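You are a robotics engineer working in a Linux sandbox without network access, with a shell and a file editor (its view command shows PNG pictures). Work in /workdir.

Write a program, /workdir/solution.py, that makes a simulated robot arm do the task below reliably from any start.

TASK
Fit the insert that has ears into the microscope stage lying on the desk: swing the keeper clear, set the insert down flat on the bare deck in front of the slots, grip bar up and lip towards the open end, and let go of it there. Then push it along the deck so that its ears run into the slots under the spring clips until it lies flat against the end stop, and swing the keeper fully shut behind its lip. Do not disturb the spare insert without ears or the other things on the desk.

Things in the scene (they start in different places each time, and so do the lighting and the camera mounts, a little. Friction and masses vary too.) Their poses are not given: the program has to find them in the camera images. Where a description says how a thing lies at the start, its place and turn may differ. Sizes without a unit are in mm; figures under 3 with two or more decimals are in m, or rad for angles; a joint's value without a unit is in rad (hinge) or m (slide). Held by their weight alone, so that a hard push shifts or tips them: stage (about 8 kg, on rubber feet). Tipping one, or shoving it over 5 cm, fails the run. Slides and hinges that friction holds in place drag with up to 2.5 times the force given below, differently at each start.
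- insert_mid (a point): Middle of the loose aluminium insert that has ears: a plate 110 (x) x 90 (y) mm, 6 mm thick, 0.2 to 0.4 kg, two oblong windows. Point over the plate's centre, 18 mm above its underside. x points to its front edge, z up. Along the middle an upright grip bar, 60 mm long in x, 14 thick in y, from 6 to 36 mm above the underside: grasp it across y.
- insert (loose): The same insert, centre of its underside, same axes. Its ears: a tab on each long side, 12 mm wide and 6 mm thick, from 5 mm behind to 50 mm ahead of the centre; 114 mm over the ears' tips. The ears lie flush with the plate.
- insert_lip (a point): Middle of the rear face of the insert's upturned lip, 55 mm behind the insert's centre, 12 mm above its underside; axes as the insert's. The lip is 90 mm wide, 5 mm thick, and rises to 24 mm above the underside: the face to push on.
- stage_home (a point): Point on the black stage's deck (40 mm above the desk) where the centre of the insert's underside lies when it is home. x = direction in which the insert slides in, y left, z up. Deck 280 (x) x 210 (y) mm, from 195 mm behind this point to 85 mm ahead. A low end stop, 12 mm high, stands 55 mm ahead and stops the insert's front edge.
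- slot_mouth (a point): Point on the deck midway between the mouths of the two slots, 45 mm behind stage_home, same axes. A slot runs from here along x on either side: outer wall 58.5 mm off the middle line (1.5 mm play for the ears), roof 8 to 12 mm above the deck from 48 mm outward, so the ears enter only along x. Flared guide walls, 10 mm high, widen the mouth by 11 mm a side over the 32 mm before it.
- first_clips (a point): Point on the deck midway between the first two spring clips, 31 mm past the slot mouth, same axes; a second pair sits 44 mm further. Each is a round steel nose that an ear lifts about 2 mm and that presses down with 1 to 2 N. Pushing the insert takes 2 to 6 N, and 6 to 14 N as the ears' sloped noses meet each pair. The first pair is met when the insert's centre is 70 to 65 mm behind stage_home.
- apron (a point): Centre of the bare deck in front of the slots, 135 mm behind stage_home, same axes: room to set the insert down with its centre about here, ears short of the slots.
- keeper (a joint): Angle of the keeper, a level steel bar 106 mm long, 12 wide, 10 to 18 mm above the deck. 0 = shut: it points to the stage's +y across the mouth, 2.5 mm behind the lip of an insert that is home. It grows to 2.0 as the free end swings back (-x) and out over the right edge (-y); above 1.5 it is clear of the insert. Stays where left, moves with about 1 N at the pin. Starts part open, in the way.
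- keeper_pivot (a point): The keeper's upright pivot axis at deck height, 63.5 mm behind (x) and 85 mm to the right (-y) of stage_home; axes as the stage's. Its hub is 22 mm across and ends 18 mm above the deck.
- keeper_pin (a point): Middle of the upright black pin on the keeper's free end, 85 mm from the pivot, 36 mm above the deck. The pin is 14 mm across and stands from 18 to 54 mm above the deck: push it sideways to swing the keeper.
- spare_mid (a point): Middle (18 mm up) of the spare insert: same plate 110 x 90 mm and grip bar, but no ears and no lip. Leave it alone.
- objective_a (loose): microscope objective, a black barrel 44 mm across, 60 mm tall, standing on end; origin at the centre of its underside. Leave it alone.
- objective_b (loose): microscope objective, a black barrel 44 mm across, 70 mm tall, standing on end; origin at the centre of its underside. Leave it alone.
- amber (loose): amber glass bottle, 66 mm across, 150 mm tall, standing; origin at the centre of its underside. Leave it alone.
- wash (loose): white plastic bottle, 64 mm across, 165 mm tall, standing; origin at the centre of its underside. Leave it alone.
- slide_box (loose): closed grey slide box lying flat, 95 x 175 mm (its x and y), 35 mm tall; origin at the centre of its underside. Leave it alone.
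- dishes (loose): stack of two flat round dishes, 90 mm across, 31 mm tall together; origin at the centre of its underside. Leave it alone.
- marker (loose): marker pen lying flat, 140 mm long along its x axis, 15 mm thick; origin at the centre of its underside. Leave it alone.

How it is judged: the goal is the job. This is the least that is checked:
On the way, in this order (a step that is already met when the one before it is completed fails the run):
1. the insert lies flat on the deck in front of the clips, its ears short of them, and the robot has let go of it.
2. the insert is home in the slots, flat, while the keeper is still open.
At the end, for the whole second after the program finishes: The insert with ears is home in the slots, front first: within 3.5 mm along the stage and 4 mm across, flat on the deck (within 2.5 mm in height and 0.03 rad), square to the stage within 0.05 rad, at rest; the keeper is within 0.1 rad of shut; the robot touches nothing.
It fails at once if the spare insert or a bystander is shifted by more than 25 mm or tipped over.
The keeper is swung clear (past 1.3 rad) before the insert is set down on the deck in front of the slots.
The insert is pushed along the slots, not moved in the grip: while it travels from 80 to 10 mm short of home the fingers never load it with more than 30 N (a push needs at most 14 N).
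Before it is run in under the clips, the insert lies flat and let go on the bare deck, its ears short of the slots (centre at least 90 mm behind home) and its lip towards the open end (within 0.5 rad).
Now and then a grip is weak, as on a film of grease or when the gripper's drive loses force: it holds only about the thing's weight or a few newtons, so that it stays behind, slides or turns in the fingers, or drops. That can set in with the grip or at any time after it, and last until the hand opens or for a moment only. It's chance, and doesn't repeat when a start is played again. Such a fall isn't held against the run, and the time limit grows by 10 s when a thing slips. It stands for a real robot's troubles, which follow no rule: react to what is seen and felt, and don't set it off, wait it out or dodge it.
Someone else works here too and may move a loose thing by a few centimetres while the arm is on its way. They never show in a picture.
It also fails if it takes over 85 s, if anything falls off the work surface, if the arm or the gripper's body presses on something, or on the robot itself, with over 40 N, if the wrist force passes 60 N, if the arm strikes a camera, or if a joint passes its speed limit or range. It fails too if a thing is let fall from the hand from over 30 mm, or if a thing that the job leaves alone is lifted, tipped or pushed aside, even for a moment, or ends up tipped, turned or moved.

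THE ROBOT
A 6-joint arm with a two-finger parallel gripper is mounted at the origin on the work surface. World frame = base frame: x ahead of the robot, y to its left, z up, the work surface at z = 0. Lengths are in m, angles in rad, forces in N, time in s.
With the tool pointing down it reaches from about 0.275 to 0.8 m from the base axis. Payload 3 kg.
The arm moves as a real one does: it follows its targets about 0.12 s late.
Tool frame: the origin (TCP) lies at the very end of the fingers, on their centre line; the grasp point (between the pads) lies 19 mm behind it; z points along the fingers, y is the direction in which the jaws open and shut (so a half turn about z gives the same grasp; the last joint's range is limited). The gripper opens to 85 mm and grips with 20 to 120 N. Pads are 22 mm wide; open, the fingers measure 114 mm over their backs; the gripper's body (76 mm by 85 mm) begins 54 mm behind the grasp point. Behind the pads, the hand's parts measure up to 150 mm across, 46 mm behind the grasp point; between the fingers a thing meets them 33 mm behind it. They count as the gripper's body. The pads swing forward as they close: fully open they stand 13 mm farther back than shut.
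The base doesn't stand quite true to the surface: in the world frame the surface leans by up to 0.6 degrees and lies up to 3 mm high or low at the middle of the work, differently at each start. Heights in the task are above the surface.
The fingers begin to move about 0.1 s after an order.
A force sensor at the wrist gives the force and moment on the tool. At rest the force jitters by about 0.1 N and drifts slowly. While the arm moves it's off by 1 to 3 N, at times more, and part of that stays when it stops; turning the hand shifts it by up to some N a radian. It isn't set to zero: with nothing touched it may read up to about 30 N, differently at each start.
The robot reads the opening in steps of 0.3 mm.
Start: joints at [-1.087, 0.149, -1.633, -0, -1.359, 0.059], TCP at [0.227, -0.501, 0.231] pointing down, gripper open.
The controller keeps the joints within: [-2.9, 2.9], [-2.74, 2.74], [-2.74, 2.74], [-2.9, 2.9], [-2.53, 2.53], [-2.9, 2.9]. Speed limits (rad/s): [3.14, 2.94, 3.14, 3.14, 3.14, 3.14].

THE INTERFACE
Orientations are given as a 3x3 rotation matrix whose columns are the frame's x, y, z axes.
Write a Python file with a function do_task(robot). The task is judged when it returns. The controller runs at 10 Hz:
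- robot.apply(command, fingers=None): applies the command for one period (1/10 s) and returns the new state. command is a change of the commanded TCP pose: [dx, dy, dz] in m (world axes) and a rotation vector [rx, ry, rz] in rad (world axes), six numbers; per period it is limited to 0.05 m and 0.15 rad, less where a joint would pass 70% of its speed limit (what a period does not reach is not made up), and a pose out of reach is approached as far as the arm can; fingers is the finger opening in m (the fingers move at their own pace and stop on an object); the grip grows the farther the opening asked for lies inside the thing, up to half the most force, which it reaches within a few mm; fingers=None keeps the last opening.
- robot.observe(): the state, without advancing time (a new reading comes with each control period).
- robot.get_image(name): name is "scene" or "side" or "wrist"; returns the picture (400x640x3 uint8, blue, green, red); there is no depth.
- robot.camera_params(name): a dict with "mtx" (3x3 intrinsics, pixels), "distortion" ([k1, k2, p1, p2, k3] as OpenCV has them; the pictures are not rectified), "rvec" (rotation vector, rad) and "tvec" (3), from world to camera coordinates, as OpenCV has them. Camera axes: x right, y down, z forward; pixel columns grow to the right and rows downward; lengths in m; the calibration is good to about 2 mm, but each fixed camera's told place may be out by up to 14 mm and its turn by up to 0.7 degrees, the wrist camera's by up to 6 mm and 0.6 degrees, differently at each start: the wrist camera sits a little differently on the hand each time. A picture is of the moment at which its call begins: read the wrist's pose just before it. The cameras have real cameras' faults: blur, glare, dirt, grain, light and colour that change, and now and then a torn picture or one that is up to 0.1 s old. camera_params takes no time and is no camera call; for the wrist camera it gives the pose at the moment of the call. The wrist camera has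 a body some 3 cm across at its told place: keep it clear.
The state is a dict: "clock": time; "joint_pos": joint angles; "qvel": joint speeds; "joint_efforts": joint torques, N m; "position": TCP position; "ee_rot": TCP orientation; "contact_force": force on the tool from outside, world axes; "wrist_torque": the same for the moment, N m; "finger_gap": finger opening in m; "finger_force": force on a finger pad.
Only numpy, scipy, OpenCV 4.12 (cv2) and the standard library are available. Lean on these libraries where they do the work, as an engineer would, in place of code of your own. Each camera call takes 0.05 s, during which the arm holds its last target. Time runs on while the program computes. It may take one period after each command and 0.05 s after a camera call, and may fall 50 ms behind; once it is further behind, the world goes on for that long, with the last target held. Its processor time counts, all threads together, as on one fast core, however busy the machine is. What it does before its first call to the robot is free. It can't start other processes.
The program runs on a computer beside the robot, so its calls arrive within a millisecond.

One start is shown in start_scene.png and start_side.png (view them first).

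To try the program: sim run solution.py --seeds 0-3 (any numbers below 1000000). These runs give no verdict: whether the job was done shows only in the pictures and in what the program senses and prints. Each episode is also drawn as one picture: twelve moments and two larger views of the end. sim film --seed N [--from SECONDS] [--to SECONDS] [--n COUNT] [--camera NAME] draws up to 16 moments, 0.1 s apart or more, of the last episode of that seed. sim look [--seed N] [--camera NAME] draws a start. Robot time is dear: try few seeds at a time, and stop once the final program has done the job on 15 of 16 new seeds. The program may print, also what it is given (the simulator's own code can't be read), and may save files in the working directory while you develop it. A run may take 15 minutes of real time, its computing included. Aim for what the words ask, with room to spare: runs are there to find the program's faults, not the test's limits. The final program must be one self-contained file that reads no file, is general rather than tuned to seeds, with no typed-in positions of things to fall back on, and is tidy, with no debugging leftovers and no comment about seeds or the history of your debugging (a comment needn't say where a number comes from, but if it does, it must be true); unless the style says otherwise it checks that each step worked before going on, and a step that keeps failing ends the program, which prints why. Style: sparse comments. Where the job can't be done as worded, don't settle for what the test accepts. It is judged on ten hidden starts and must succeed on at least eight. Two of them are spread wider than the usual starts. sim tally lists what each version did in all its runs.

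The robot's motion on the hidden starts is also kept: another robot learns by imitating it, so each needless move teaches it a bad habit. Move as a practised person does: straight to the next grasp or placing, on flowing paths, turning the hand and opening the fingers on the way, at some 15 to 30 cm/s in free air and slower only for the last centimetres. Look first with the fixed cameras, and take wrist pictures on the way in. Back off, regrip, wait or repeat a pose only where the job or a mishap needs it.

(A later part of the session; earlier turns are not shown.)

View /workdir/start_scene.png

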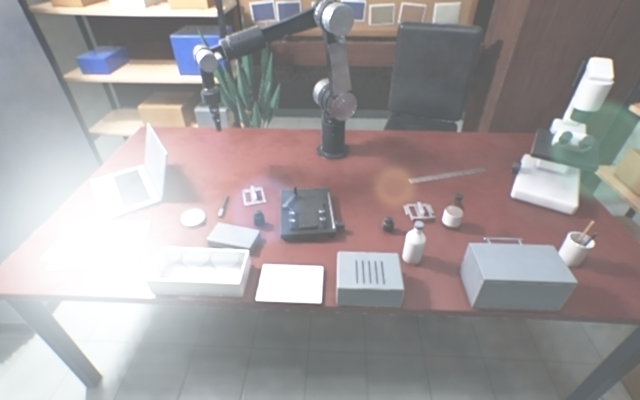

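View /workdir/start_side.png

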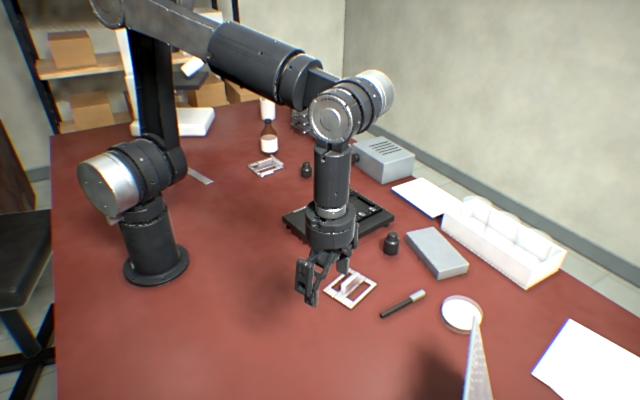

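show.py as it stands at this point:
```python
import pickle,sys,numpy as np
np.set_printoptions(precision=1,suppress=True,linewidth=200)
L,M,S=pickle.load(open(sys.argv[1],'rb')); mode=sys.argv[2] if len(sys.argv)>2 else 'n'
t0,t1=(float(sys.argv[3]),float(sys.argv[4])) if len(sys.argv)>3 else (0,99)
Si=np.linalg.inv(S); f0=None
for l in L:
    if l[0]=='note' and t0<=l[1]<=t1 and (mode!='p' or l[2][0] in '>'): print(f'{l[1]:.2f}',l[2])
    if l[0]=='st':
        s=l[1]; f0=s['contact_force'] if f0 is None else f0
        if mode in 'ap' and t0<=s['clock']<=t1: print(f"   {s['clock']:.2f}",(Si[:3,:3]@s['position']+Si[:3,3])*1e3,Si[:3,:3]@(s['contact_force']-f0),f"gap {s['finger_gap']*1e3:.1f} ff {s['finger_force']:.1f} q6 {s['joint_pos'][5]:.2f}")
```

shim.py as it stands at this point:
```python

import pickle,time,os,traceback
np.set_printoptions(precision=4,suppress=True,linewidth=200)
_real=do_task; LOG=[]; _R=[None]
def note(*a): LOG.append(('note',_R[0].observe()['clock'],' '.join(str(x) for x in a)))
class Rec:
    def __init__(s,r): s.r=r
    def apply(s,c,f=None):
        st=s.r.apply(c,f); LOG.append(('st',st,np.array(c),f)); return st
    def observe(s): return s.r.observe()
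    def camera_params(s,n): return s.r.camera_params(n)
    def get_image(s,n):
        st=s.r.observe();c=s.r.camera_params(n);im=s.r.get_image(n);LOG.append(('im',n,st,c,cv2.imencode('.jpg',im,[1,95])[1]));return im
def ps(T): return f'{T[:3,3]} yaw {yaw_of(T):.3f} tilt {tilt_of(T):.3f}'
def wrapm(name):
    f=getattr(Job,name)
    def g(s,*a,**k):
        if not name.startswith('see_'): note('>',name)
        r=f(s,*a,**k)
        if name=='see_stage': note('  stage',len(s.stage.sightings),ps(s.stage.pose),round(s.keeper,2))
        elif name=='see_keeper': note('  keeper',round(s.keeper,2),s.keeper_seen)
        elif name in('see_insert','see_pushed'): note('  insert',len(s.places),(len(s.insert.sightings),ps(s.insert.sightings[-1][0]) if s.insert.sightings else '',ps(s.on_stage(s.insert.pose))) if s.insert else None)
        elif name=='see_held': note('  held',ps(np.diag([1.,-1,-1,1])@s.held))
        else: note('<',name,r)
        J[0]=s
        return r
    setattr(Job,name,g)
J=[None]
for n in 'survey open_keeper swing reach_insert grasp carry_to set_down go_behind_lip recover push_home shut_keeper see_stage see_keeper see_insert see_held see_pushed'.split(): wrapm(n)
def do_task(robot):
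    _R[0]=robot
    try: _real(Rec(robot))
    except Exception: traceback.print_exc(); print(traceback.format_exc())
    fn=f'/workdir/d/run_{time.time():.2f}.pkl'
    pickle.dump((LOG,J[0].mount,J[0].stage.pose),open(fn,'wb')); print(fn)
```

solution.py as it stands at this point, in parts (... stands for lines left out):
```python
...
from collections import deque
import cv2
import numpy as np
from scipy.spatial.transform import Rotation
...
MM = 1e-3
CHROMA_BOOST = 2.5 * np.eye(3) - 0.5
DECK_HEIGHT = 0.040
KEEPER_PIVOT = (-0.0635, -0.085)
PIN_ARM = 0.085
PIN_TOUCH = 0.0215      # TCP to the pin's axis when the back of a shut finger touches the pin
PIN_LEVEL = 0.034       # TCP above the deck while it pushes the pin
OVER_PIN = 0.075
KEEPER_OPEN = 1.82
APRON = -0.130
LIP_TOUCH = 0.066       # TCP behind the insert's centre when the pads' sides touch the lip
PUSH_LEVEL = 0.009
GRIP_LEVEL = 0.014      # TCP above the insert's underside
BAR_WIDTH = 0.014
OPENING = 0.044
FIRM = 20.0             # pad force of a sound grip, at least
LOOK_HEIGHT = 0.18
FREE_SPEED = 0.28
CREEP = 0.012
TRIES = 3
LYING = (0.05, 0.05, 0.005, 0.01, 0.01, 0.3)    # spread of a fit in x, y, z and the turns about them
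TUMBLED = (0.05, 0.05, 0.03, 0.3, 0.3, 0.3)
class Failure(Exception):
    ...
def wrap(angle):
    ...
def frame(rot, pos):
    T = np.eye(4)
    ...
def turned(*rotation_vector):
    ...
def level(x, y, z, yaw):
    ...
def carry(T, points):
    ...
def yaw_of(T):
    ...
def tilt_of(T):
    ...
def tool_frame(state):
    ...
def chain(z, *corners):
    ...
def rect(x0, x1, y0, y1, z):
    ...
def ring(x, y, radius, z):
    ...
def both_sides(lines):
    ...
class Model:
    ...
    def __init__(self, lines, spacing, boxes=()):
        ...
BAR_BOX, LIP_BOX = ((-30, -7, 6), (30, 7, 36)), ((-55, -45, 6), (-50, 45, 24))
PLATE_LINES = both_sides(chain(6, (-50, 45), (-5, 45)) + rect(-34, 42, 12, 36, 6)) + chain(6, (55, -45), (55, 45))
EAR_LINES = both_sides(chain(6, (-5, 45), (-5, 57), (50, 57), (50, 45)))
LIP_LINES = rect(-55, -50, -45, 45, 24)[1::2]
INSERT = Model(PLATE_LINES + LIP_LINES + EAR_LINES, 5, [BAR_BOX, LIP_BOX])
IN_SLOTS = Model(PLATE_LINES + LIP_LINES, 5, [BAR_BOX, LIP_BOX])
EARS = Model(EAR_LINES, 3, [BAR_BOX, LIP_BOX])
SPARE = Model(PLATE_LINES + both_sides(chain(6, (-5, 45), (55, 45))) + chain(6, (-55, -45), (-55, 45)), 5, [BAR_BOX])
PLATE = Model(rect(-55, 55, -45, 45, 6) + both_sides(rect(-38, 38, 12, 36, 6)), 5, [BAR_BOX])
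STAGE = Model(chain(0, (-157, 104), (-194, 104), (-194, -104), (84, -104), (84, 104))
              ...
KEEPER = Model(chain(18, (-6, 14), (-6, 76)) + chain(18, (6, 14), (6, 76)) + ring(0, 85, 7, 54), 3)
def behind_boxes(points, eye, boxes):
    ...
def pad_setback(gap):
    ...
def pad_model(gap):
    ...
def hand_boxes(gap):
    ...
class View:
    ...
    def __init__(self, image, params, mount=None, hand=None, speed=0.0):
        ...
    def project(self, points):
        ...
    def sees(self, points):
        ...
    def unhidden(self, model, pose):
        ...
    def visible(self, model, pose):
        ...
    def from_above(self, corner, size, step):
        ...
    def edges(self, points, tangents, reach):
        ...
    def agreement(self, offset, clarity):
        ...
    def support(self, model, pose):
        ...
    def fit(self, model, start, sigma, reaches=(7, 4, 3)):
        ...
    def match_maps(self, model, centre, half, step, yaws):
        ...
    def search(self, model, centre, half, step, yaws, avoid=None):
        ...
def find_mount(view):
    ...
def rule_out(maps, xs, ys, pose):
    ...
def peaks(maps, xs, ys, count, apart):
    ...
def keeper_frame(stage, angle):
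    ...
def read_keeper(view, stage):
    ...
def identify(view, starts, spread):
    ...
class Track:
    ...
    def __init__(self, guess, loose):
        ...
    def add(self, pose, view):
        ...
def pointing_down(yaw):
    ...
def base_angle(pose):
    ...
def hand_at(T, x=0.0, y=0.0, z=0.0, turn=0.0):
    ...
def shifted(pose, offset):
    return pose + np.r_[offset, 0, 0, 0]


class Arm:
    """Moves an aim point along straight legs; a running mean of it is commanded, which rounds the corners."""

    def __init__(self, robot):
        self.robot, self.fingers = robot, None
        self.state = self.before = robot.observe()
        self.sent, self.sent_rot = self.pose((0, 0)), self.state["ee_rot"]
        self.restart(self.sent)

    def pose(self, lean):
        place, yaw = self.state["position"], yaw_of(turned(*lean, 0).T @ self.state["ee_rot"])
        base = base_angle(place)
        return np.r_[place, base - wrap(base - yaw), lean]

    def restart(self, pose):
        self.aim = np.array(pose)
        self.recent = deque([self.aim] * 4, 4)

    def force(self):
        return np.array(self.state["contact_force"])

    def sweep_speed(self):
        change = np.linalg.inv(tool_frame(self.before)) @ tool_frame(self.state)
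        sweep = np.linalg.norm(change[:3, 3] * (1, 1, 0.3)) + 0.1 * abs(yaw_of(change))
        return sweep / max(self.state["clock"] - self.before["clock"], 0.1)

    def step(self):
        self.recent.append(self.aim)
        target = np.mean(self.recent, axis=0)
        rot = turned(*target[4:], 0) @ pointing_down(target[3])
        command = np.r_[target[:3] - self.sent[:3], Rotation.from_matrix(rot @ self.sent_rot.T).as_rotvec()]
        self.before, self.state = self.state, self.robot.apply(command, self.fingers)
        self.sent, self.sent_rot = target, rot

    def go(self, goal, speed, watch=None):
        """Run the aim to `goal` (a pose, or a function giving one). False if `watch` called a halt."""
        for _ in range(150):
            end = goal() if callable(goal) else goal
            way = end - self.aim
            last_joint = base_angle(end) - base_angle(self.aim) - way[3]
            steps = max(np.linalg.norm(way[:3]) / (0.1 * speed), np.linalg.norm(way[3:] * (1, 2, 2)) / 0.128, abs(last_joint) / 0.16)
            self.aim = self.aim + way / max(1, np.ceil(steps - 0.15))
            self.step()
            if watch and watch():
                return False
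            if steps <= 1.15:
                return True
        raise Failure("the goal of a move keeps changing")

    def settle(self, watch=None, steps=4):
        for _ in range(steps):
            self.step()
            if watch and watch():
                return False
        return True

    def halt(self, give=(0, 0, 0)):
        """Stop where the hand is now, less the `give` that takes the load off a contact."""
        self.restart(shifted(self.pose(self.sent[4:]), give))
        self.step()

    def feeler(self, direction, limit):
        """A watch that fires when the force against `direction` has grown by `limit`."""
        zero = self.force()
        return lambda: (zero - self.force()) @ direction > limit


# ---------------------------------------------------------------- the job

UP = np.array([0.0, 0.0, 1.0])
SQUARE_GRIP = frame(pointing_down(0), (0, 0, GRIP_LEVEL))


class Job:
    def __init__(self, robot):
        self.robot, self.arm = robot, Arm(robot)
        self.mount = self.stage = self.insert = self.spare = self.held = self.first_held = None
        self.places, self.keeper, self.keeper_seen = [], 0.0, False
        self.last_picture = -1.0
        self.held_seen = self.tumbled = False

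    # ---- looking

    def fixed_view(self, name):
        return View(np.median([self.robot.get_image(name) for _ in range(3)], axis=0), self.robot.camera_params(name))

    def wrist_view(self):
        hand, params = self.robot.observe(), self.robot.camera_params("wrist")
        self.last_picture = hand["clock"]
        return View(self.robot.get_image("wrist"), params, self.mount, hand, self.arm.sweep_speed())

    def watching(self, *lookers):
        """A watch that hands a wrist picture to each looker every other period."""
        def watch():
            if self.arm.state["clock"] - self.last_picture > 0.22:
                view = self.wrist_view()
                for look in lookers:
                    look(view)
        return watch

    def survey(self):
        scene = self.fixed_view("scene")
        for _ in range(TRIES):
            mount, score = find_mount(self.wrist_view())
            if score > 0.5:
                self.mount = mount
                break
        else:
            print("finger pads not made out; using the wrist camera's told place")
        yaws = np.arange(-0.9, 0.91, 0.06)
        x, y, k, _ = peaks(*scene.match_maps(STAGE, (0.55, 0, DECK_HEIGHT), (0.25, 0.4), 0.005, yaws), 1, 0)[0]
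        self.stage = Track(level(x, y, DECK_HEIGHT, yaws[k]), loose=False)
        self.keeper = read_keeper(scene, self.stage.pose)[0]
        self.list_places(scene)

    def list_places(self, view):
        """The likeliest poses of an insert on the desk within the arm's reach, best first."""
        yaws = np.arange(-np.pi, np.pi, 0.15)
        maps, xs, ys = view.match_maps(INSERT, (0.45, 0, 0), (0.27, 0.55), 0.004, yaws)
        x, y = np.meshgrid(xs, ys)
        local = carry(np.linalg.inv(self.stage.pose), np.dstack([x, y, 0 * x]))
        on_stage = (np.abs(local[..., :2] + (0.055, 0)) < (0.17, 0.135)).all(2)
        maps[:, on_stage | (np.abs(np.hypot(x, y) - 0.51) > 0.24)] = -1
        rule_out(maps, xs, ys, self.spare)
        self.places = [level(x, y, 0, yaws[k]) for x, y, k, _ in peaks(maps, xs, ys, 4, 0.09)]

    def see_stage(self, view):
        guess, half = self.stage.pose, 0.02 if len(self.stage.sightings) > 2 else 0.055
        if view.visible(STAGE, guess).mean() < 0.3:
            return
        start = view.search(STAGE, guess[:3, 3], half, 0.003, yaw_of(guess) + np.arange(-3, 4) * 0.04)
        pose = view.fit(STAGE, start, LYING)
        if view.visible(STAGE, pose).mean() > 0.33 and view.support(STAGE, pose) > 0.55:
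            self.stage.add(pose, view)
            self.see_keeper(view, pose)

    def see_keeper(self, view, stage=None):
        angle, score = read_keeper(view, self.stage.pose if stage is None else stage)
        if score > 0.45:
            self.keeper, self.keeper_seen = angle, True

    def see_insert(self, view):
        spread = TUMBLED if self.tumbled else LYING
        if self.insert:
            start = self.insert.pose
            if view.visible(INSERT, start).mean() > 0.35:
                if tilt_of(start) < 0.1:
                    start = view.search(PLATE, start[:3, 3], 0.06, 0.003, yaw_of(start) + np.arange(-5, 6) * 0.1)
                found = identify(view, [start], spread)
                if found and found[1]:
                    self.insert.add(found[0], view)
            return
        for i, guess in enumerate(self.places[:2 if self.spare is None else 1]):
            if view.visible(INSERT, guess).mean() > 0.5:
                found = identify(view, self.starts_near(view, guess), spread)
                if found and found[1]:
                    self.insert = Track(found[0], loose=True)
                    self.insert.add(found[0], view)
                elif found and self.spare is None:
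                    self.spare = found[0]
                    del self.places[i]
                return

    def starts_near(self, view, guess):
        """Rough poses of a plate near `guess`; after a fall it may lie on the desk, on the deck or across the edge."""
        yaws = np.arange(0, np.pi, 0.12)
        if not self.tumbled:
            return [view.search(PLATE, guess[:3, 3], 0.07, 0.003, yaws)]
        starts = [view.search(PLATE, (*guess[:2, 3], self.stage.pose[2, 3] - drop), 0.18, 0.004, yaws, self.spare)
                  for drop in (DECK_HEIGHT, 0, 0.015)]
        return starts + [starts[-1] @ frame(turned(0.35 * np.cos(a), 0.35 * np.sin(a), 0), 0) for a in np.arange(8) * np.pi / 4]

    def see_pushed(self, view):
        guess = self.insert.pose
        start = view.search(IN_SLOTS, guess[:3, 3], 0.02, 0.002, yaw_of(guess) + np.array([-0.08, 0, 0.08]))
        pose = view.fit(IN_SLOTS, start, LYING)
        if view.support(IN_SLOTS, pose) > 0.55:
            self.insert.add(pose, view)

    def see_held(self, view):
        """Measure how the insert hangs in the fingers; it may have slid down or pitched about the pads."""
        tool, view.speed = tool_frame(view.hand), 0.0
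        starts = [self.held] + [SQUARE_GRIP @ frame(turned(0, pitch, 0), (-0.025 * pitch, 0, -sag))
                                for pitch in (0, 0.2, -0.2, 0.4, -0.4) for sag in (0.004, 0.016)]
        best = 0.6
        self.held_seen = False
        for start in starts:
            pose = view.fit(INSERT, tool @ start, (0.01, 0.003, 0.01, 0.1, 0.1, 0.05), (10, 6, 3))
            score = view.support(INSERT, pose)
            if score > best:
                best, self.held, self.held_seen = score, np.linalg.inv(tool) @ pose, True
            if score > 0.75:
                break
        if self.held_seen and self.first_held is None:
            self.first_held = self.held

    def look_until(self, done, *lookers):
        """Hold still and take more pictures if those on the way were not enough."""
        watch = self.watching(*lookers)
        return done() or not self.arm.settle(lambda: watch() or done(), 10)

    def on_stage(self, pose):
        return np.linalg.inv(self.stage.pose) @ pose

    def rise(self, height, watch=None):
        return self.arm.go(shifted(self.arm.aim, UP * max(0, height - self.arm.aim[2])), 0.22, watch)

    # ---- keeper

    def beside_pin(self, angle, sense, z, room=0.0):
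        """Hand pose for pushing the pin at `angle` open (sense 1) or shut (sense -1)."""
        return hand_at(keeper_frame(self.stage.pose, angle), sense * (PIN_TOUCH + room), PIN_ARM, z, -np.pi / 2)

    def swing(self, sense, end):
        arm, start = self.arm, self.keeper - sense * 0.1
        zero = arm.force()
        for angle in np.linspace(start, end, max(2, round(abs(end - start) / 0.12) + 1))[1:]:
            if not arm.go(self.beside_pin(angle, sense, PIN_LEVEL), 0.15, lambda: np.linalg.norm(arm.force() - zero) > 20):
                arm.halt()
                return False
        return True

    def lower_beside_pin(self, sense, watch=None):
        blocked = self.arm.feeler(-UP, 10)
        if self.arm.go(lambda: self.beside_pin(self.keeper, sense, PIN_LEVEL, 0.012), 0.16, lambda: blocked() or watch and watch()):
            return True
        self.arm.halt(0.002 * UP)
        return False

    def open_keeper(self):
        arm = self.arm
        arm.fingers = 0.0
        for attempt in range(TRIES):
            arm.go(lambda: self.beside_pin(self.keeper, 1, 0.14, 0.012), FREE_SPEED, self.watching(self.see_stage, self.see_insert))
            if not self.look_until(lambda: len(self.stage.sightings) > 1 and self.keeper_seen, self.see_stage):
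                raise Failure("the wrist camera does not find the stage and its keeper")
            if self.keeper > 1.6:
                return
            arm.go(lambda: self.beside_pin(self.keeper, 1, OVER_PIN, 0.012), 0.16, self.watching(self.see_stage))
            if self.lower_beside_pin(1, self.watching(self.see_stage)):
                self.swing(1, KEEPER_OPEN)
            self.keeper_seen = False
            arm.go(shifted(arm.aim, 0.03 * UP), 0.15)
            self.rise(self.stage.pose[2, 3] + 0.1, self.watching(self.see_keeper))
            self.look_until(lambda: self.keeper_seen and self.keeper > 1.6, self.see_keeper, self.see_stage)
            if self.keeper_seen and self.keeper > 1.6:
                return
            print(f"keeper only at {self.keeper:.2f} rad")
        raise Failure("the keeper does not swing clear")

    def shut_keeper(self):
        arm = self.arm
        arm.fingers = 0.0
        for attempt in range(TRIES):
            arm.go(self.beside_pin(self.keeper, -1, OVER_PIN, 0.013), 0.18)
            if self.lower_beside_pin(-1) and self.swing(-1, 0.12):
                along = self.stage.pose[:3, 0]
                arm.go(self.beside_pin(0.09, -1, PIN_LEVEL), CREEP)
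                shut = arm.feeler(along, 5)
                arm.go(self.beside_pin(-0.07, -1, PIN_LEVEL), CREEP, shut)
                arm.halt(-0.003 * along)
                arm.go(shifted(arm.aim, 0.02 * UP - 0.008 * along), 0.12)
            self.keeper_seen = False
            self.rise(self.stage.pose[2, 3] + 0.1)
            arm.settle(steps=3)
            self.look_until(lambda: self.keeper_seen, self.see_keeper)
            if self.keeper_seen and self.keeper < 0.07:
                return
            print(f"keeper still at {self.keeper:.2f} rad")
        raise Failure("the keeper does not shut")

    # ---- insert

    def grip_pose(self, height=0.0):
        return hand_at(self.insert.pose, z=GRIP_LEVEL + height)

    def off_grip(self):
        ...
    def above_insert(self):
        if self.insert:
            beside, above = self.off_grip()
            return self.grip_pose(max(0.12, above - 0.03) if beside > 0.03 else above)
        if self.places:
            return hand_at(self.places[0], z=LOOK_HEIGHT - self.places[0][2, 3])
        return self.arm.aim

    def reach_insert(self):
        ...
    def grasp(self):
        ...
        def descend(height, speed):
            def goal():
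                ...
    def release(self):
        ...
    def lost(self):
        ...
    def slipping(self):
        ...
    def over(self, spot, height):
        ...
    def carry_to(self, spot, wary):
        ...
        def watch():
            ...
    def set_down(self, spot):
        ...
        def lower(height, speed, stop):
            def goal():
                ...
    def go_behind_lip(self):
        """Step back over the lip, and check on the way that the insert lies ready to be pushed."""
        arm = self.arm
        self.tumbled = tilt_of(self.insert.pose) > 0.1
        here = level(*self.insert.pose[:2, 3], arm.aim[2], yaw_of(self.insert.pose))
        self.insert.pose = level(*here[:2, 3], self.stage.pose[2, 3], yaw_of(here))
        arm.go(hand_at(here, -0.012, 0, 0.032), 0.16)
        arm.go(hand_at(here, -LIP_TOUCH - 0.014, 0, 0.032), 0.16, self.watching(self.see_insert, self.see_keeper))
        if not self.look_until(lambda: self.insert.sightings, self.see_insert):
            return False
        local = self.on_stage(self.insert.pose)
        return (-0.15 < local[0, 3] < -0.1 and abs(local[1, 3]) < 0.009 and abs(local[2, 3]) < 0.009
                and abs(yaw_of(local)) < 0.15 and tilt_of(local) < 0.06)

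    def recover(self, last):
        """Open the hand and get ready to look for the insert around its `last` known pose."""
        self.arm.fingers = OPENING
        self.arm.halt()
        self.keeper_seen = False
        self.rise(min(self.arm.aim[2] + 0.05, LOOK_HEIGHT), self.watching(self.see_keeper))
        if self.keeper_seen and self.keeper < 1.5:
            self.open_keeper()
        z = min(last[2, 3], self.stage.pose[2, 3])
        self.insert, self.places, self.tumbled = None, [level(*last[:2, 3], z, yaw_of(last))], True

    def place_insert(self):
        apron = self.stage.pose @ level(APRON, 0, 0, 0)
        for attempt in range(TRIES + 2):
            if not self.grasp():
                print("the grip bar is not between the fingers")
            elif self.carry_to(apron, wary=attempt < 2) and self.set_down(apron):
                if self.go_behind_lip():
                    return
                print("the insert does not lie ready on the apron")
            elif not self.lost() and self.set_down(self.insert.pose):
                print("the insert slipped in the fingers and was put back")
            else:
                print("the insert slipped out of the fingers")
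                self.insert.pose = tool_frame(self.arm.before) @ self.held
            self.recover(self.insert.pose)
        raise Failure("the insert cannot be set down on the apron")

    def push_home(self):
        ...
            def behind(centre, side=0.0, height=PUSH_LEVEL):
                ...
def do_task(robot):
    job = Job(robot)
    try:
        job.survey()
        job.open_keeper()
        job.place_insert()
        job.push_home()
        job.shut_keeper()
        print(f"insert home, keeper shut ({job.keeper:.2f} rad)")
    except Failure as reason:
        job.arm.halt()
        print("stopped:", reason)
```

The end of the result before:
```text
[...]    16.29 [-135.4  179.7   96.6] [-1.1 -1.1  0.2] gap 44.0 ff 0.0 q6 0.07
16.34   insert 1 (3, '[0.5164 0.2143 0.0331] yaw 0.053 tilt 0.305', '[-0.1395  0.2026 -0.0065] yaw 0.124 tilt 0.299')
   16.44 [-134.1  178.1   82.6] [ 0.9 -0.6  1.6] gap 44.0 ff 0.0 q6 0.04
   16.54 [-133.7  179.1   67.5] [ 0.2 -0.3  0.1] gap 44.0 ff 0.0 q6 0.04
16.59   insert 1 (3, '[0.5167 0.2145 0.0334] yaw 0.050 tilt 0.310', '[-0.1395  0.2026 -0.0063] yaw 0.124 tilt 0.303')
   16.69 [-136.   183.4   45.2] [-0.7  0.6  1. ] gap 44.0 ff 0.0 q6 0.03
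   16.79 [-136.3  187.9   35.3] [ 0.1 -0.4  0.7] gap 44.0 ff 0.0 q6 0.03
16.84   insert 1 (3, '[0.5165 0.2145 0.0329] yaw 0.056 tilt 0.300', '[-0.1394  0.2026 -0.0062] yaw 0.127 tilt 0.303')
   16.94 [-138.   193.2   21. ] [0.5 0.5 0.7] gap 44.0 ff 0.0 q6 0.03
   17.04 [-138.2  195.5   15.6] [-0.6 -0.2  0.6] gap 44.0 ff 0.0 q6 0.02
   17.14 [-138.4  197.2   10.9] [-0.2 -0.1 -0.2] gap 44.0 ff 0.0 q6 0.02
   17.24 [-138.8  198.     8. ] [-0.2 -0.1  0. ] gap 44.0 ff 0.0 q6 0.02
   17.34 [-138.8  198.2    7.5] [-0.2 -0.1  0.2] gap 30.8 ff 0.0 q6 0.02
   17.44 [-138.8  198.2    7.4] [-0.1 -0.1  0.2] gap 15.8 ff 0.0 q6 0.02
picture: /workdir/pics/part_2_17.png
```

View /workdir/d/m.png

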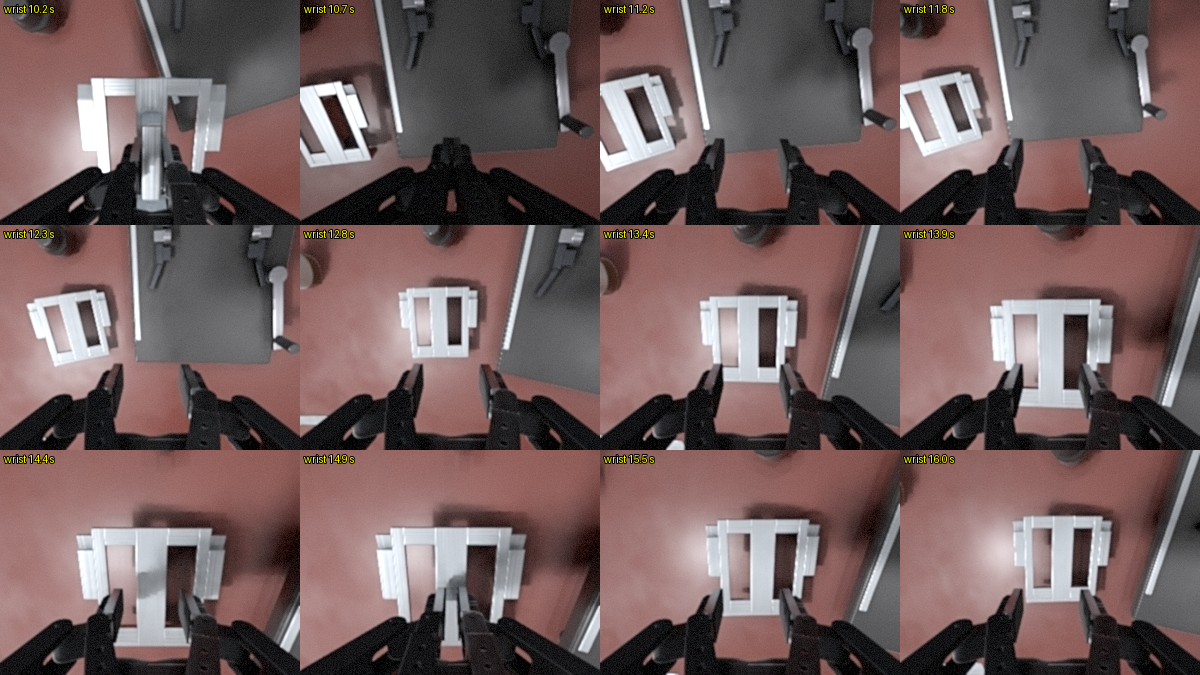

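```bash
cd /workdir; python3 - <<'E'
s=open('solution.py').read()
def rep(a,b):
    global s
    assert s.count(a)==1,a
    s=s.replace(a,b)
rep('''            if not self.grasp():
''','''            if not self.grasp():
                if self.lost() and tilt_of(self.insert.pose) > 0.2:
                    raise Failure("the fallen insert offers no grip bar; it seems to lie upside down")
''')
open('solution.py','w').write(s)
E
python3 -m pyflakes solution.py 2>/dev/null; wc solution.py; awk 'length>130' solution.py; sed -n '/^def find_mount/,$p' solution.py | head -330
```

```text
  855  4557 39215 solution.py
            steps = max(np.linalg.norm(way[:3]) / (0.1 * speed), np.linalg.norm(way[3:] * (1, 2, 2)) / 0.128, abs(last_joint) / 0.16)
        if self.arm.go(lambda: self.beside_pin(self.keeper, sense, PIN_LEVEL, 0.012), 0.16, lambda: blocked() or watch and watch()):
            arm.go(lambda: self.beside_pin(self.keeper, 1, 0.14, 0.012), FREE_SPEED, self.watching(self.see_stage, self.see_insert))
def find_mount(view):
    """Tool-to-camera transform that puts the finger pads where the picture shows them, and its support."""
    state, view.hand = view.hand, None
    pads, tool = pad_model(state["finger_gap"] / MM), tool_frame(state)
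    starts = [tool @ level(x * MM, y * MM, 0, 0) for x in (-6, 0, 6) for y in (-5, 0, 5)]
    fits = [view.fit(pads, start, [0.006] * 3 + [0.005] * 3, (9, 6, 4, 3)) for start in starts]
    scores = [view.support(pads, pose) for pose in fits]
    return view.T @ fits[np.argmax(scores)], max(scores)


def rule_out(maps, xs, ys, pose):
    if pose is not None:
        maps[:, np.hypot(xs - pose[0, 3], ys[:, None] - pose[1, 3]) < 0.05] = -1


def peaks(maps, xs, ys, count, apart):
    """The best (x, y, yaw index, score) of match maps, at least `apart` from each other."""
    best, found = maps.max(0), []
    for _ in range(count):
        j, i = np.unravel_index(best.argmax(), best.shape)
        found.append((xs[i], ys[j], maps[:, j, i].argmax(), best[j, i]))
        best[np.hypot(xs - xs[i], ys[:, None] - ys[j]) < apart] = -np.inf
    return found


def keeper_frame(stage, angle):
    return stage @ level(*KEEPER_PIVOT, 0, angle)


def read_keeper(view, stage):
    """Keeper angle and its support."""
    angles = np.arange(-0.06, 2.08, 0.02)
    poses = [keeper_frame(stage, a) for a in angles]
    points = np.vstack([carry(T, KEEPER.points) for T in poses])
    tangents = np.vstack([KEEPER.tangents @ T[:3, :3].T for T in poses])
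    *_, offset, clarity = view.edges(points, tangents, 3)
    scores = (view.agreement(offset, clarity) * view.sees(points)).reshape(len(angles), -1).mean(1)
    return angles[scores.argmax()], scores.max()


def identify(view, starts, spread):
    """The plate near one of `starts`: (pose, True) if it has ears, (pose, False) if it is the spare, None if unclear."""
    ways = [[T @ level(0, 0, 0, turn) for T in starts] for turn in (0, np.pi)]
    fits = [[view.fit(INSERT, T, spread, (9, 5, 3)) for T in way] for way in ways]
    scores = np.array([[view.support(INSERT, T) for T in way] for way in fits])
    way, i = np.unravel_index(scores.argmax(), scores.shape)
    pose = fits[way][i]
    ears = view.support(EARS, pose)
    if scores[way, i] > max(0.62, scores[1 - way].max() + 0.1) and ears > 0.55:
        return pose, True
    if 0 < ears < 0.3 and max(view.support(SPARE, view.fit(SPARE, way[i], spread)) for way in ways) > 0.75:
        return pose, False
    return None


class Track:
    """Sightings of one thing merged into a pose; slow, near pictures count most."""

    def __init__(self, guess, loose):
        self.pose, self.loose = guess, loose
        self.sightings = deque(maxlen=3 if loose else None)

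    def add(self, pose, view):
        change = np.linalg.inv(self.pose) @ pose
        if self.loose and np.hypot(*change[:2, 3]) + 0.05 * abs(yaw_of(change)) > 0.006 + 0.13 * view.speed:
            self.sightings.clear()
        error = 0.001 + 0.01 * np.sum((view.eye - pose[:3, 3]) ** 2) + 0.02 * view.speed
        self.sightings.append((pose, error ** -2))
        poses, weights = (np.array(column) for column in zip(*self.sightings))
        marks = np.hstack([poses[:, :3, 3] * (1, 1, 0.8), 0.1 * poses[:, :2, 0]])
        near = np.linalg.norm(marks[:, None] - marks, axis=2) < 0.006
        weights = weights * near[(near @ weights).argmax()]
        self.pose = frame(Rotation.from_matrix(poses[:, :3, :3]).mean(weights).as_matrix(),
                          np.average(poses[:, :3, 3], axis=0, weights=weights))


# ---------------------------------------------------------------- motion

def pointing_down(yaw):
    c, s = np.cos(yaw), np.sin(yaw)
    return np.array([[c, s, 0], [s, -c, 0], [0, 0, -1]])


def base_angle(pose):
    """First joint for a TCP place; the last joint is this minus the hand's yaw."""
    return np.arctan2(pose[1], pose[0]) + np.arcsin(0.0325 / np.hypot(*pose[:2]))


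def hand_at(T, x=0.0, y=0.0, z=0.0, turn=0.0):
    """Hand pose (x, y, z, yaw, lean about x and y) at a place in frame T, within the last joint's range.

    The hand leans with the frame only if that is clearly tilted."""
    tilt = tilt_of(T)
    lean = np.array([-T[1, 2], T[0, 2]]) * tilt / np.sin(tilt) if tilt > 0.1 else np.zeros(2)
    place, yaw = carry(T, (x, y, z)), yaw_of(turned(*lean, 0).T @ T[:3, :3]) + turn
    base = base_angle(place)
    return np.r_[place, base - np.clip(wrap(base - yaw), -2.84, 2.84), lean]


def shifted(pose, offset):
    return pose + np.r_[offset, 0, 0, 0]


class Arm:
    """Moves an aim point along straight legs; a running mean of it is commanded, which rounds the corners."""

    def __init__(self, robot):
        self.robot, self.fingers = robot, None
        self.state = self.before = robot.observe()
        self.sent, self.sent_rot = self.pose((0, 0)), self.state["ee_rot"]
        self.restart(self.sent)

    def pose(self, lean):
        place, yaw = self.state["position"], yaw_of(turned(*lean, 0).T @ self.state["ee_rot"])
        base = base_angle(place)
        return np.r_[place, base - wrap(base - yaw), lean]

    def restart(self, pose):
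        self.aim = np.array(pose)
        self.recent = deque([self.aim] * 4, 4)

    def force(self):
        return np.array(self.state["contact_force"])

    def sweep_speed(self):
        change = np.linalg.inv(tool_frame(self.before)) @ tool_frame(self.state)
        sweep = np.linalg.norm(change[:3, 3] * (1, 1, 0.3)) + 0.1 * abs(yaw_of(change))
        return sweep / max(self.state["clock"] - self.before["clock"], 0.1)

    def step(self):
        self.recent.append(self.aim)
        target = np.mean(self.recent, axis=0)
        rot = turned(*target[4:], 0) @ pointing_down(target[3])
        command = np.r_[target[:3] - self.sent[:3], Rotation.from_matrix(rot @ self.sent_rot.T).as_rotvec()]
        self.before, self.state = self.state, self.robot.apply(command, self.fingers)
        self.sent, self.sent_rot = target, rot

    def go(self, goal, speed, watch=None):
        """Run the aim to `goal` (a pose, or a function giving one). False if `watch` called a halt."""
        for _ in range(150):
            end = goal() if callable(goal) else goal
            way = end - self.aim
            last_joint = base_angle(end) - base_angle(self.aim) - way[3]
            steps = max(np.linalg.norm(way[:3]) / (0.1 * speed), np.linalg.norm(way[3:] * (1, 2, 2)) / 0.128, abs(last_joint) / 0.16)
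            self.aim = self.aim + way / max(1, np.ceil(steps - 0.15))
            self.step()
            if watch and watch():
                return False
            if steps <= 1.15:
                return True
        raise Failure("the goal of a move keeps changing")

    def settle(self, watch=None, steps=4):
        for _ in range(steps):
            self.step()
            if watch and watch():
                return False
        return True

    def halt(self, give=(0, 0, 0)):
        """Stop where the hand is now, less the `give` that takes the load off a contact."""
        self.restart(shifted(self.pose(self.sent[4:]), give))
        self.step()

    def feeler(self, direction, limit):
        """A watch that fires when the force against `direction` has grown by `limit`."""
        zero = self.force()
        return lambda: (zero - self.force()) @ direction > limit


# ---------------------------------------------------------------- the job

UP = np.array([0.0, 0.0, 1.0])
SQUARE_GRIP = frame(pointing_down(0), (0, 0, GRIP_LEVEL))


class Job:
    def __init__(self, robot):
        self.robot, self.arm = robot, Arm(robot)
        self.mount = self.stage = self.insert = self.spare = self.held = self.first_held = None
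        self.places, self.keeper, self.keeper_seen = [], 0.0, False
        self.last_picture = -1.0
        self.held_seen = self.tumbled = False

    # ---- looking

    def fixed_view(self, name):
        return View(np.median([self.robot.get_image(name) for _ in range(3)], axis=0), self.robot.camera_params(name))

    def wrist_view(self):
        hand, params = self.robot.observe(), self.robot.camera_params("wrist")
        self.last_picture = hand["clock"]
        return View(self.robot.get_image("wrist"), params, self.mount, hand, self.arm.sweep_speed())

    def watching(self, *lookers):
        """A watch that hands a wrist picture to each looker every other period."""
        def watch():
            if self.arm.state["clock"] - self.last_picture > 0.22:
                view = self.wrist_view()
                for look in lookers:
                    look(view)
        return watch

    def survey(self):
        scene = self.fixed_view("scene")
        for _ in range(TRIES):
            mount, score = find_mount(self.wrist_view())
            if score > 0.5:
                self.mount = mount
                break
        else:
            print("finger pads not made out; using the wrist camera's told place")
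        yaws = np.arange(-0.9, 0.91, 0.06)
        x, y, k, _ = peaks(*scene.match_maps(STAGE, (0.55, 0, DECK_HEIGHT), (0.25, 0.4), 0.005, yaws), 1, 0)[0]
        self.stage = Track(level(x, y, DECK_HEIGHT, yaws[k]), loose=False)
        self.keeper = read_keeper(scene, self.stage.pose)[0]
        self.list_places(scene)

    def list_places(self, view):
        """The likeliest poses of an insert on the desk within the arm's reach, best first."""
        yaws = np.arange(-np.pi, np.pi, 0.15)
        maps, xs, ys = view.match_maps(INSERT, (0.45, 0, 0), (0.27, 0.55), 0.004, yaws)
        x, y = np.meshgrid(xs, ys)
        local = carry(np.linalg.inv(self.stage.pose), np.dstack([x, y, 0 * x]))
        on_stage = (np.abs(local[..., :2] + (0.055, 0)) < (0.17, 0.135)).all(2)
        maps[:, on_stage | (np.abs(np.hypot(x, y) - 0.51) > 0.24)] = -1
        rule_out(maps, xs, ys, self.spare)
        self.places = [level(x, y, 0, yaws[k]) for x, y, k, _ in peaks(maps, xs, ys, 4, 0.09)]

    def see_stage(self, view):
        guess, half = self.stage.pose, 0.02 if len(self.stage.sightings) > 2 else 0.055
        if view.visible(STAGE, guess).mean() < 0.3:
            return
        start = view.search(STAGE, guess[:3, 3], half, 0.003, yaw_of(guess) + np.arange(-3, 4) * 0.04)
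        pose = view.fit(STAGE, start, LYING)
        if view.visible(STAGE, pose).mean() > 0.33 and view.support(STAGE, pose) > 0.55:
            self.stage.add(pose, view)
            self.see_keeper(view, pose)

    def see_keeper(self, view, stage=None):
        angle, score = read_keeper(view, self.stage.pose if stage is None else stage)
        if score > 0.45:
            self.keeper, self.keeper_seen = angle, True

    def see_insert(self, view):
        spread = TUMBLED if self.tumbled else LYING
        if self.insert:
            start = self.insert.pose
            if view.visible(INSERT, start).mean() > 0.35:
                if tilt_of(start) < 0.1:
                    start = view.search(PLATE, start[:3, 3], 0.06, 0.003, yaw_of(start) + np.arange(-5, 6) * 0.1)
                found = identify(view, [start], spread)
                if found and found[1]:
                    self.insert.add(found[0], view)
            return
        for i, guess in enumerate(self.places[:2 if self.spare is None else 1]):
            if view.visible(INSERT, guess).mean() > 0.5:
                found = identify(view, self.starts_near(view, guess), spread)
                if found and found[1]:
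                    self.insert = Track(found[0], loose=True)
                    self.insert.add(found[0], view)
                elif found and self.spare is None:
                    self.spare = found[0]
                    del self.places[i]
                return

    def starts_near(self, view, guess):
        """Rough poses of a plate near `guess`; after a fall it may lie on the desk, on the deck or across the edge."""
        yaws = np.arange(0, np.pi, 0.12)
        if not self.tumbled:
            return [view.search(PLATE, guess[:3, 3], 0.07, 0.003, yaws)]
        starts = [view.search(PLATE, (*guess[:2, 3], self.stage.pose[2, 3] - drop), 0.18, 0.004, yaws, self.spare)
                  for drop in (DECK_HEIGHT, 0, 0.015)]
        return starts + [starts[-1] @ frame(turned(0.35 * np.cos(a), 0.35 * np.sin(a), 0), 0) for a in np.arange(8) * np.pi / 4]

    def see_pushed(self, view):
        guess = self.insert.pose
        start = view.search(IN_SLOTS, guess[:3, 3], 0.02, 0.002, yaw_of(guess) + np.array([-0.08, 0, 0.08]))
        pose = view.fit(IN_SLOTS, start, LYING)
        if view.support(IN_SLOTS, pose) > 0.55:
            self.insert.add(pose, view)

    def see_held(self, view):
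        """Measure how the insert hangs in the fingers; it may have slid down or pitched about the pads."""
        tool, view.speed = tool_frame(view.hand), 0.0
        starts = [self.held] + [SQUARE_GRIP @ frame(turned(0, pitch, 0), (-0.025 * pitch, 0, -sag))
                                for pitch in (0, 0.2, -0.2, 0.4, -0.4) for sag in (0.004, 0.016)]
        best = 0.6
        self.held_seen = False
        for start in starts:
            pose = view.fit(INSERT, tool @ start, (0.01, 0.003, 0.01, 0.1, 0.1, 0.05), (10, 6, 3))
            score = view.support(INSERT, pose)
            if score > best:
                best, self.held, self.held_seen = score, np.linalg.inv(tool) @ pose, True
            if score > 0.75:
                break
        if self.held_seen and self.first_held is None:
            self.first_held = self.held

    def look_until(self, done, *lookers):
        """Hold still and take more pictures if those on the way were not enough."""
        watch = self.watching(*lookers)
        return done() or not self.arm.settle(lambda: watch() or done(), 10)

    def on_stage(self, pose):
        return np.linalg.inv(self.stage.pose) @ pose

    def rise(self, height, watch=None):
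        return self.arm.go(shifted(self.arm.aim, UP * max(0, height - self.arm.aim[2])), 0.22, watch)

    # ---- keeper

    def beside_pin(self, angle, sense, z, room=0.0):
        """Hand pose for pushing the pin at `angle` open (sense 1) or shut (sense -1)."""
        return hand_at(keeper_frame(self.stage.pose, angle), sense * (PIN_TOUCH + room), PIN_ARM, z, -np.pi / 2)

    def swing(self, sense, end):
        arm, start = self.arm, self.keeper - sense * 0.1
        zero = arm.force()
        for angle in np.linspace(start, end, max(2, round(abs(end - start) / 0.12) + 1))[1:]:
            if not arm.go(self.beside_pin(angle, sense, PIN_LEVEL), 0.15, lambda: np.linalg.norm(arm.force() - zero) > 20):
                arm.halt()
                return False
        return True

    def lower_beside_pin(self, sense, watch=None):
        blocked = self.arm.feeler(-UP, 10)
        if self.arm.go(lambda: self.beside_pin(self.keeper, sense, PIN_LEVEL, 0.012), 0.16, lambda: blocked() or watch and watch()):
            return True
        self.arm.halt(0.002 * UP)
```

```bash
cd /workdir; python3 - <<'E'
s=open('solution.py').read()
def rep(a,b,n=1):
    global s
    assert s.count(a)==n,(a,s.count(a))
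    s=s.replace(a,b)
rep("turn=0.0):\n    \"\"\"Hand pose","turn=0.0, coming_from=None):\n    \"\"\"Hand pose")
rep('''    The hand leans with the frame only if that is clearly tilted."""''','''    The hand leans with the frame only if that is clearly tilted. Where the yaw lies between the two ends of
    that range, it keeps to the end that the pose `coming_from` is nearer to."""''')
rep('''    return np.r_[place, base - np.clip(wrap(base - yaw), -2.84, 2.84), lean]''','''    last_joint = wrap(base - yaw)
    if coming_from is not None and abs(last_joint) > 3.0:
        last_joint = np.copysign(last_joint, base_angle(coming_from) - coming_from[3])
    return np.r_[place, base - np.clip(last_joint, -WRIST_RANGE, WRIST_RANGE), lean]''')
rep("TRIES = 3\n","WRIST_RANGE = 2.84\nTRIES = 3\n")
rep("z=GRIP_LEVEL + height)","z=GRIP_LEVEL + height, coming_from=self.arm.aim)")
rep("z=LOOK_HEIGHT - self.places[0][2, 3])","z=LOOK_HEIGHT - self.places[0][2, 3], coming_from=self.arm.aim)")
rep('''            steps = max(np.linalg.norm(way[:3]) / (0.1 * speed), np.linalg.norm(way[3:] * (1, 2, 2)) / 0.128, abs(last_joint) / 0.16)
''','''            turn = np.linalg.norm(way[3:] * (1, 2, 2))
            steps = max(np.linalg.norm(way[:3]) / (0.1 * speed), turn / 0.128, abs(last_joint) / 0.16)
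''')
rep("self.places, self.keeper, self.keeper_seen = [], 0.0, False","self.places, self.keeper, self.keeper_readings = [], 0.0, deque(maxlen=3)")
rep("            self.keeper, self.keeper_seen = angle, True\n","            self.keeper_readings.append(angle)\n            self.keeper = np.median(self.keeper_readings)\n")
a=s.index("    def lower_beside_pin");b=s.index("    # ---- insert")
s=s[:a]+'''    def lower_beside_pin(self, sense, watch=lambda: False):
        blocked = self.arm.feeler(-UP, 10)
        if self.arm.go(lambda: self.beside_pin(self.keeper, sense, PIN_LEVEL, 0.012), 0.16, lambda: blocked() or watch()):
            return True
        self.arm.halt(0.002 * UP)
        return False

    def keeper_clear(self):
        return bool(self.keeper_readings) and self.keeper > 1.58

    def open_keeper(self):
        arm, watch = self.arm, self.watching(self.see_stage)
        arm.fingers = 0.0
        for _ in range(TRIES):
            on_the_way = self.watching(self.see_stage, self.see_insert)
            arm.go(lambda: self.beside_pin(self.keeper, 1, 0.14, 0.012), FREE_SPEED, on_the_way)
            if not self.look_until(lambda: len(self.stage.sightings) > 1 and self.keeper_readings, self.see_stage):
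                raise Failure("the wrist camera does not find the stage and its keeper")
            if self.keeper_clear():
                return
            arm.go(lambda: self.beside_pin(self.keeper, 1, OVER_PIN, 0.012), 0.16, watch)
            if self.lower_beside_pin(1, watch):
                self.swing(1, KEEPER_OPEN)
            self.keeper_readings.clear()
            arm.go(shifted(arm.aim, 0.03 * UP), 0.15)
            self.rise(self.stage.pose[2, 3] + 0.1, self.watching(self.see_keeper))
            if self.look_until(self.keeper_clear, self.see_keeper):
                return
            print(f"the keeper is not seen clear (last at {self.keeper:.2f} rad)")
        raise Failure("the keeper does not swing clear")

    def shut_keeper(self):
        arm, along = self.arm, self.stage.pose[:3, 0]
        arm.fingers = 0.0
        for _ in range(TRIES):
            arm.go(self.beside_pin(self.keeper, -1, OVER_PIN, 0.013), 0.18)
            felt_shut = False
            if self.lower_beside_pin(-1) and self.swing(-1, 0.12):
                arm.go(self.beside_pin(0.09, -1, PIN_LEVEL), CREEP)
                stopped = not arm.go(self.beside_pin(-0.07, -1, PIN_LEVEL), CREEP, arm.feeler(along, 5))
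                felt_shut = stopped and abs(self.on_stage(tool_frame(arm.state))[0, 3] + PIN_TOUCH - KEEPER_PIVOT[0]) < 0.005
                arm.halt(-0.003 * along)
                arm.go(shifted(arm.aim, 0.02 * UP - 0.008 * along), 0.12)
            self.keeper_readings.clear()
            self.rise(self.stage.pose[2, 3] + 0.1)
            arm.settle(steps=3)
            self.look_until(lambda: self.keeper_readings and self.keeper < 0.07, self.see_keeper)
            if self.keeper < 0.07 if self.keeper_readings else felt_shut:
                return
            print(f"the keeper is not seen shut (last at {self.keeper:.2f} rad)")
        raise Failure("the keeper does not shut")

'''+s[b:]
rep("        self.keeper_seen = False\n","        self.keeper_readings.clear()\n")
rep("if self.keeper_seen and self.keeper < 1.5:","if self.keeper_readings and self.keeper < 1.5:")
rep('''        if not self.look_until(lambda: self.insert.sightings, self.see_insert):
            return False
''','''        if not self.look_until(lambda: self.insert.sightings, self.see_insert, self.see_on_deck):
            return self.held_seen and not self.tumbled
''')
s=s.replace("see_pushed","see_on_deck")
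rep("        for attempt in range(TRIES):\n","        for _ in range(TRIES):\n")
rep('''print(f"insert home, keeper shut ({job.keeper:.2f} rad)")''','''print("the insert is home and the keeper is shut")''')
open('solution.py','w').write(s)
s=open('shim.py').read().replace("see_pushed","see_on_deck").replace("s.keeper_seen","len(s.keeper_readings)");open('shim.py','w').write(s)
E
grep -n keeper_seen solution.py; sed -n '/def push_home/,$p' solution.py
(cat solution.py shim.py; echo "WRIST_RANGE=2.18") > dA.py; sim run dA.py --seeds 0;  python3 show.py $(ls -t d/run_*|head -1) a 8.5 12 | cut -c1-150
```

```text
    def push_home(self):
        arm, stage = self.arm, self.stage.pose
        along = stage[:3, 0]
        for _ in range(TRIES):
            x, y, z = self.on_stage(self.insert.pose)[:3, 3]

            def behind(centre, side=0.0, height=PUSH_LEVEL):
                return hand_at(stage, centre - LIP_TOUCH, side, z + height)

            blocked = arm.feeler(-UP, 10)
            stopped = False
            if arm.go(behind(x - 0.014, y), 0.14, blocked) and arm.go(behind(x - 0.004, y), 0.05, blocked):
                jammed = arm.feeler(along, 21)
                if all(x > centre or arm.go(behind(centre), speed, jammed)
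                       for centre, speed in ((-0.085, 0.08), (-0.009, 0.055), (-0.004, CREEP))):
                    home = arm.feeler(along, 7)
                    stopped = not arm.go(behind(0.01), CREEP, lambda: home() or jammed())
            arm.halt(-0.002 * along)
            reached = self.on_stage(tool_frame(arm.state))[0, 3] + LIP_TOUCH
            self.insert = Track(stage @ level(min(reached, 0), 0, z, 0), loose=True)
            arm.go(behind(reached - 0.012, height=0.03), 0.14)
            arm.go(behind(reached - 0.02, height=0.06), 0.18, self.watching(self.see_on_deck, self.see_keeper))
            self.look_until(lambda: self.insert.sightings, self.see_on_deck)
            short = -self.on_stage(self.insert.pose)[0, 3]
            if stopped and max(abs(reached), abs(short)) < 0.006:
                return
            print(f"the insert stands {short / MM:.0f} mm short of home")
            arm.go(behind(-short - 0.014, height=0.04), 0.14)
        raise Failure("the insert does not go home")


def do_task(robot):
    job = Job(robot)
    try:
        job.survey()
        job.open_keeper()
        job.place_insert()
        job.push_home()
        job.shut_keeper()
        print("the insert is home and the keeper is shut")
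    except Failure as reason:
        job.arm.halt()
        print("stopped:", reason)
seed 0: ran (25.41 s, 0.31 s of it while the program computed)
  peaks (forces smoothed over 0.04 s; joint_speed as a share of its limit): {'wrist_N': 18.67, 'joint_speed': 0.49}
  printed:
    the insert is home and the keeper is shut
    /workdir/d/run_1799226863.02.pkl
seed 0 drawn, picture: /workdir/pics/film_28_0.png
1 run
   8.56 [ -41.5 -361.8   -9.5] [-0.3 -2.1  0.3] gap 44.0 ff 0.0 q6 -2.18
   8.66 [ -41.2 -362.1  -15.5] [ 0.1 -3.   0. ] gap 44.0 ff 0.0 q6 -2.18
   8.76 [ -40.9 -362.3  -20.8] [ 0.9 -1.2  0.3] gap 44.0 ff 0.0 q6 -2.18
   8.86 [ -41.2 -362.3  -24. ] [-0.4 -1.8 -0.1] gap 44.0 ff 0.0 q6 -2.18
   8.96 [ -41.2 -362.3  -24.6] [-0.  -1.9  0.7] gap 30.8 ff 0.0 q6 -2.18
   9.06 [ -41.2 -362.4  -24.6] [-0.9 -2.3  0.1] gap 15.8 ff 0.0 q6 -2.18
   9.16 [ -40.9 -362.4  -24.4] [-0.9 -1.2 19.1] gap 12.6 ff 63.8 q6 -2.18
9.16 < grasp True
9.16 > carry_to
   9.26 [ -40.9 -362.4  -24.4] [-1.  -1.1 19.2] gap 12.6 ff 63.8 q6 -2.18
9.31   held [-0.0002  0.0002 -0.0161] yaw -0.000 tilt 0.016
   9.41 [ -41.7 -362.2  -23.9] [-0.1 -2.2 -2.4] gap 12.6 ff 60.7 q6 -2.18
   9.51 [ -45.1 -361.5  -17. ] [-0.6 -1.8 -3.5] gap 12.6 ff 60.7 q6 -2.18
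9.56   held [-0.0002  0.0002 -0.0161] yaw -0.001 tilt 0.023
   9.66 [ -44.5 -361.6    3.2] [ 1.1 -2.7 -2.2] gap 12.6 ff 60.7 q6 -2.18
   9.76 [ -43.2 -361.8   20.3] [ 0.6 -1.7 -2.5] gap 12.6 ff 60.7 q6 -2.18
9.81   held [-0.0001  0.0002 -0.0161] yaw -0.001 tilt 0.022
   9.91 [ -41.7 -362.    45.7] [-0.1 -1.4 -2.3] gap 12.6 ff 60.7 q6 -2.18
   10.01 [ -43.8 -360.6   57.3] [-1.5 -2.  -3.7] gap 12.6 ff 60.7 q6 -2.14
10.06   held [-0.0001  0.0002 -0.0162] yaw -0.001 tilt 0.018
   10.16 [ -44.  -351.3   73.3] [-1.2 -1.8 -3.3] gap 12.6 ff 60.7 q6 -2.06
   10.26 [ -44.3 -339.7   79.7] [-1.4 -3.  -2.6] gap 12.6 ff 60.7 q6 -1.97
10.31   held [-0.0002  0.0001 -0.016 ] yaw 0.000 tilt 0.023
   10.41 [ -50.2 -316.6   82.1] [-1.6 -2.2 -1.5] gap 12.6 ff 60.7 q6 -1.81
   10.51 [ -53.8 -300.3   82.5] [ 0.2 -3.3 -1.6] gap 12.6 ff 60.7 q6 -1.68
10.56   held [-0.0003  0.0001 -0.016 ] yaw 0.001 tilt 0.022
   10.66 [ -59.8 -275.9   83.8] [ 0.9 -3.4 -1.3] gap 12.6 ff 60.7 q6 -1.51
   10.76 [ -63.2 -259.6   84.5] [-1.3 -3.6 -0.5] gap 12.6 ff 60.7 q6 -1.37
10.81   held [-0.0004  0.0001 -0.0159] yaw 0.003 tilt 0.024
   10.91 [ -69.1 -235.3   85.8] [ 0.9 -2.9 -2.4] gap 12.6 ff 60.7 q6 -1.20
   11.01 [ -72.7 -218.9   86.4] [-0.4 -2.4 -2.1] gap 12.6 ff 60.7 q6 -1.07
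11.06   held [-0.0004  0.0001 -0.0158] yaw 0.004 tilt 0.023
   11.16 [ -78.5 -194.6   87.7] [-2.  -1.4 -3.1] gap 12.6 ff 60.7 q6 -0.89
   11.26 [ -82.2 -178.2   88.4] [-1.2 -2.9 -1.7] gap 12.6 ff 60.7 q6 -0.75
11.31   held [-0.0004  0.0001 -0.0159] yaw 0.004 tilt 0.016
   11.41 [ -87.9 -153.9   89.6] [ 0.3 -3.1 -3.8] gap 12.6 ff 60.7 q6 -0.58
   11.51 [ -91.7 -137.5   90.3] [-0.5 -1.5 -4. ] gap 12.6 ff 60.7 q6 -0.44
11.56   held [-0.0003  0.0002 -0.0158] yaw 0.003 tilt 0.014
   11.66 [ -97.8 -113.3   91. ] [-0.  -2.5 -1.2] gap 12.6 ff 60.7 q6 -0.26
   11.76 [-102.9  -97.5   91. ] [-0.1 -2.3 -1.3] gap 12.6 ff 60.7 q6 -0.13
11.81   held [-0.0003  0.0003 -0.0157] yaw 0.003 tilt 0.019
   11.91 [-111.   -74.3   91.3] [ 0.3 -1.4 -1.7] gap 12.6 ff 60.7 q6 0.05
```

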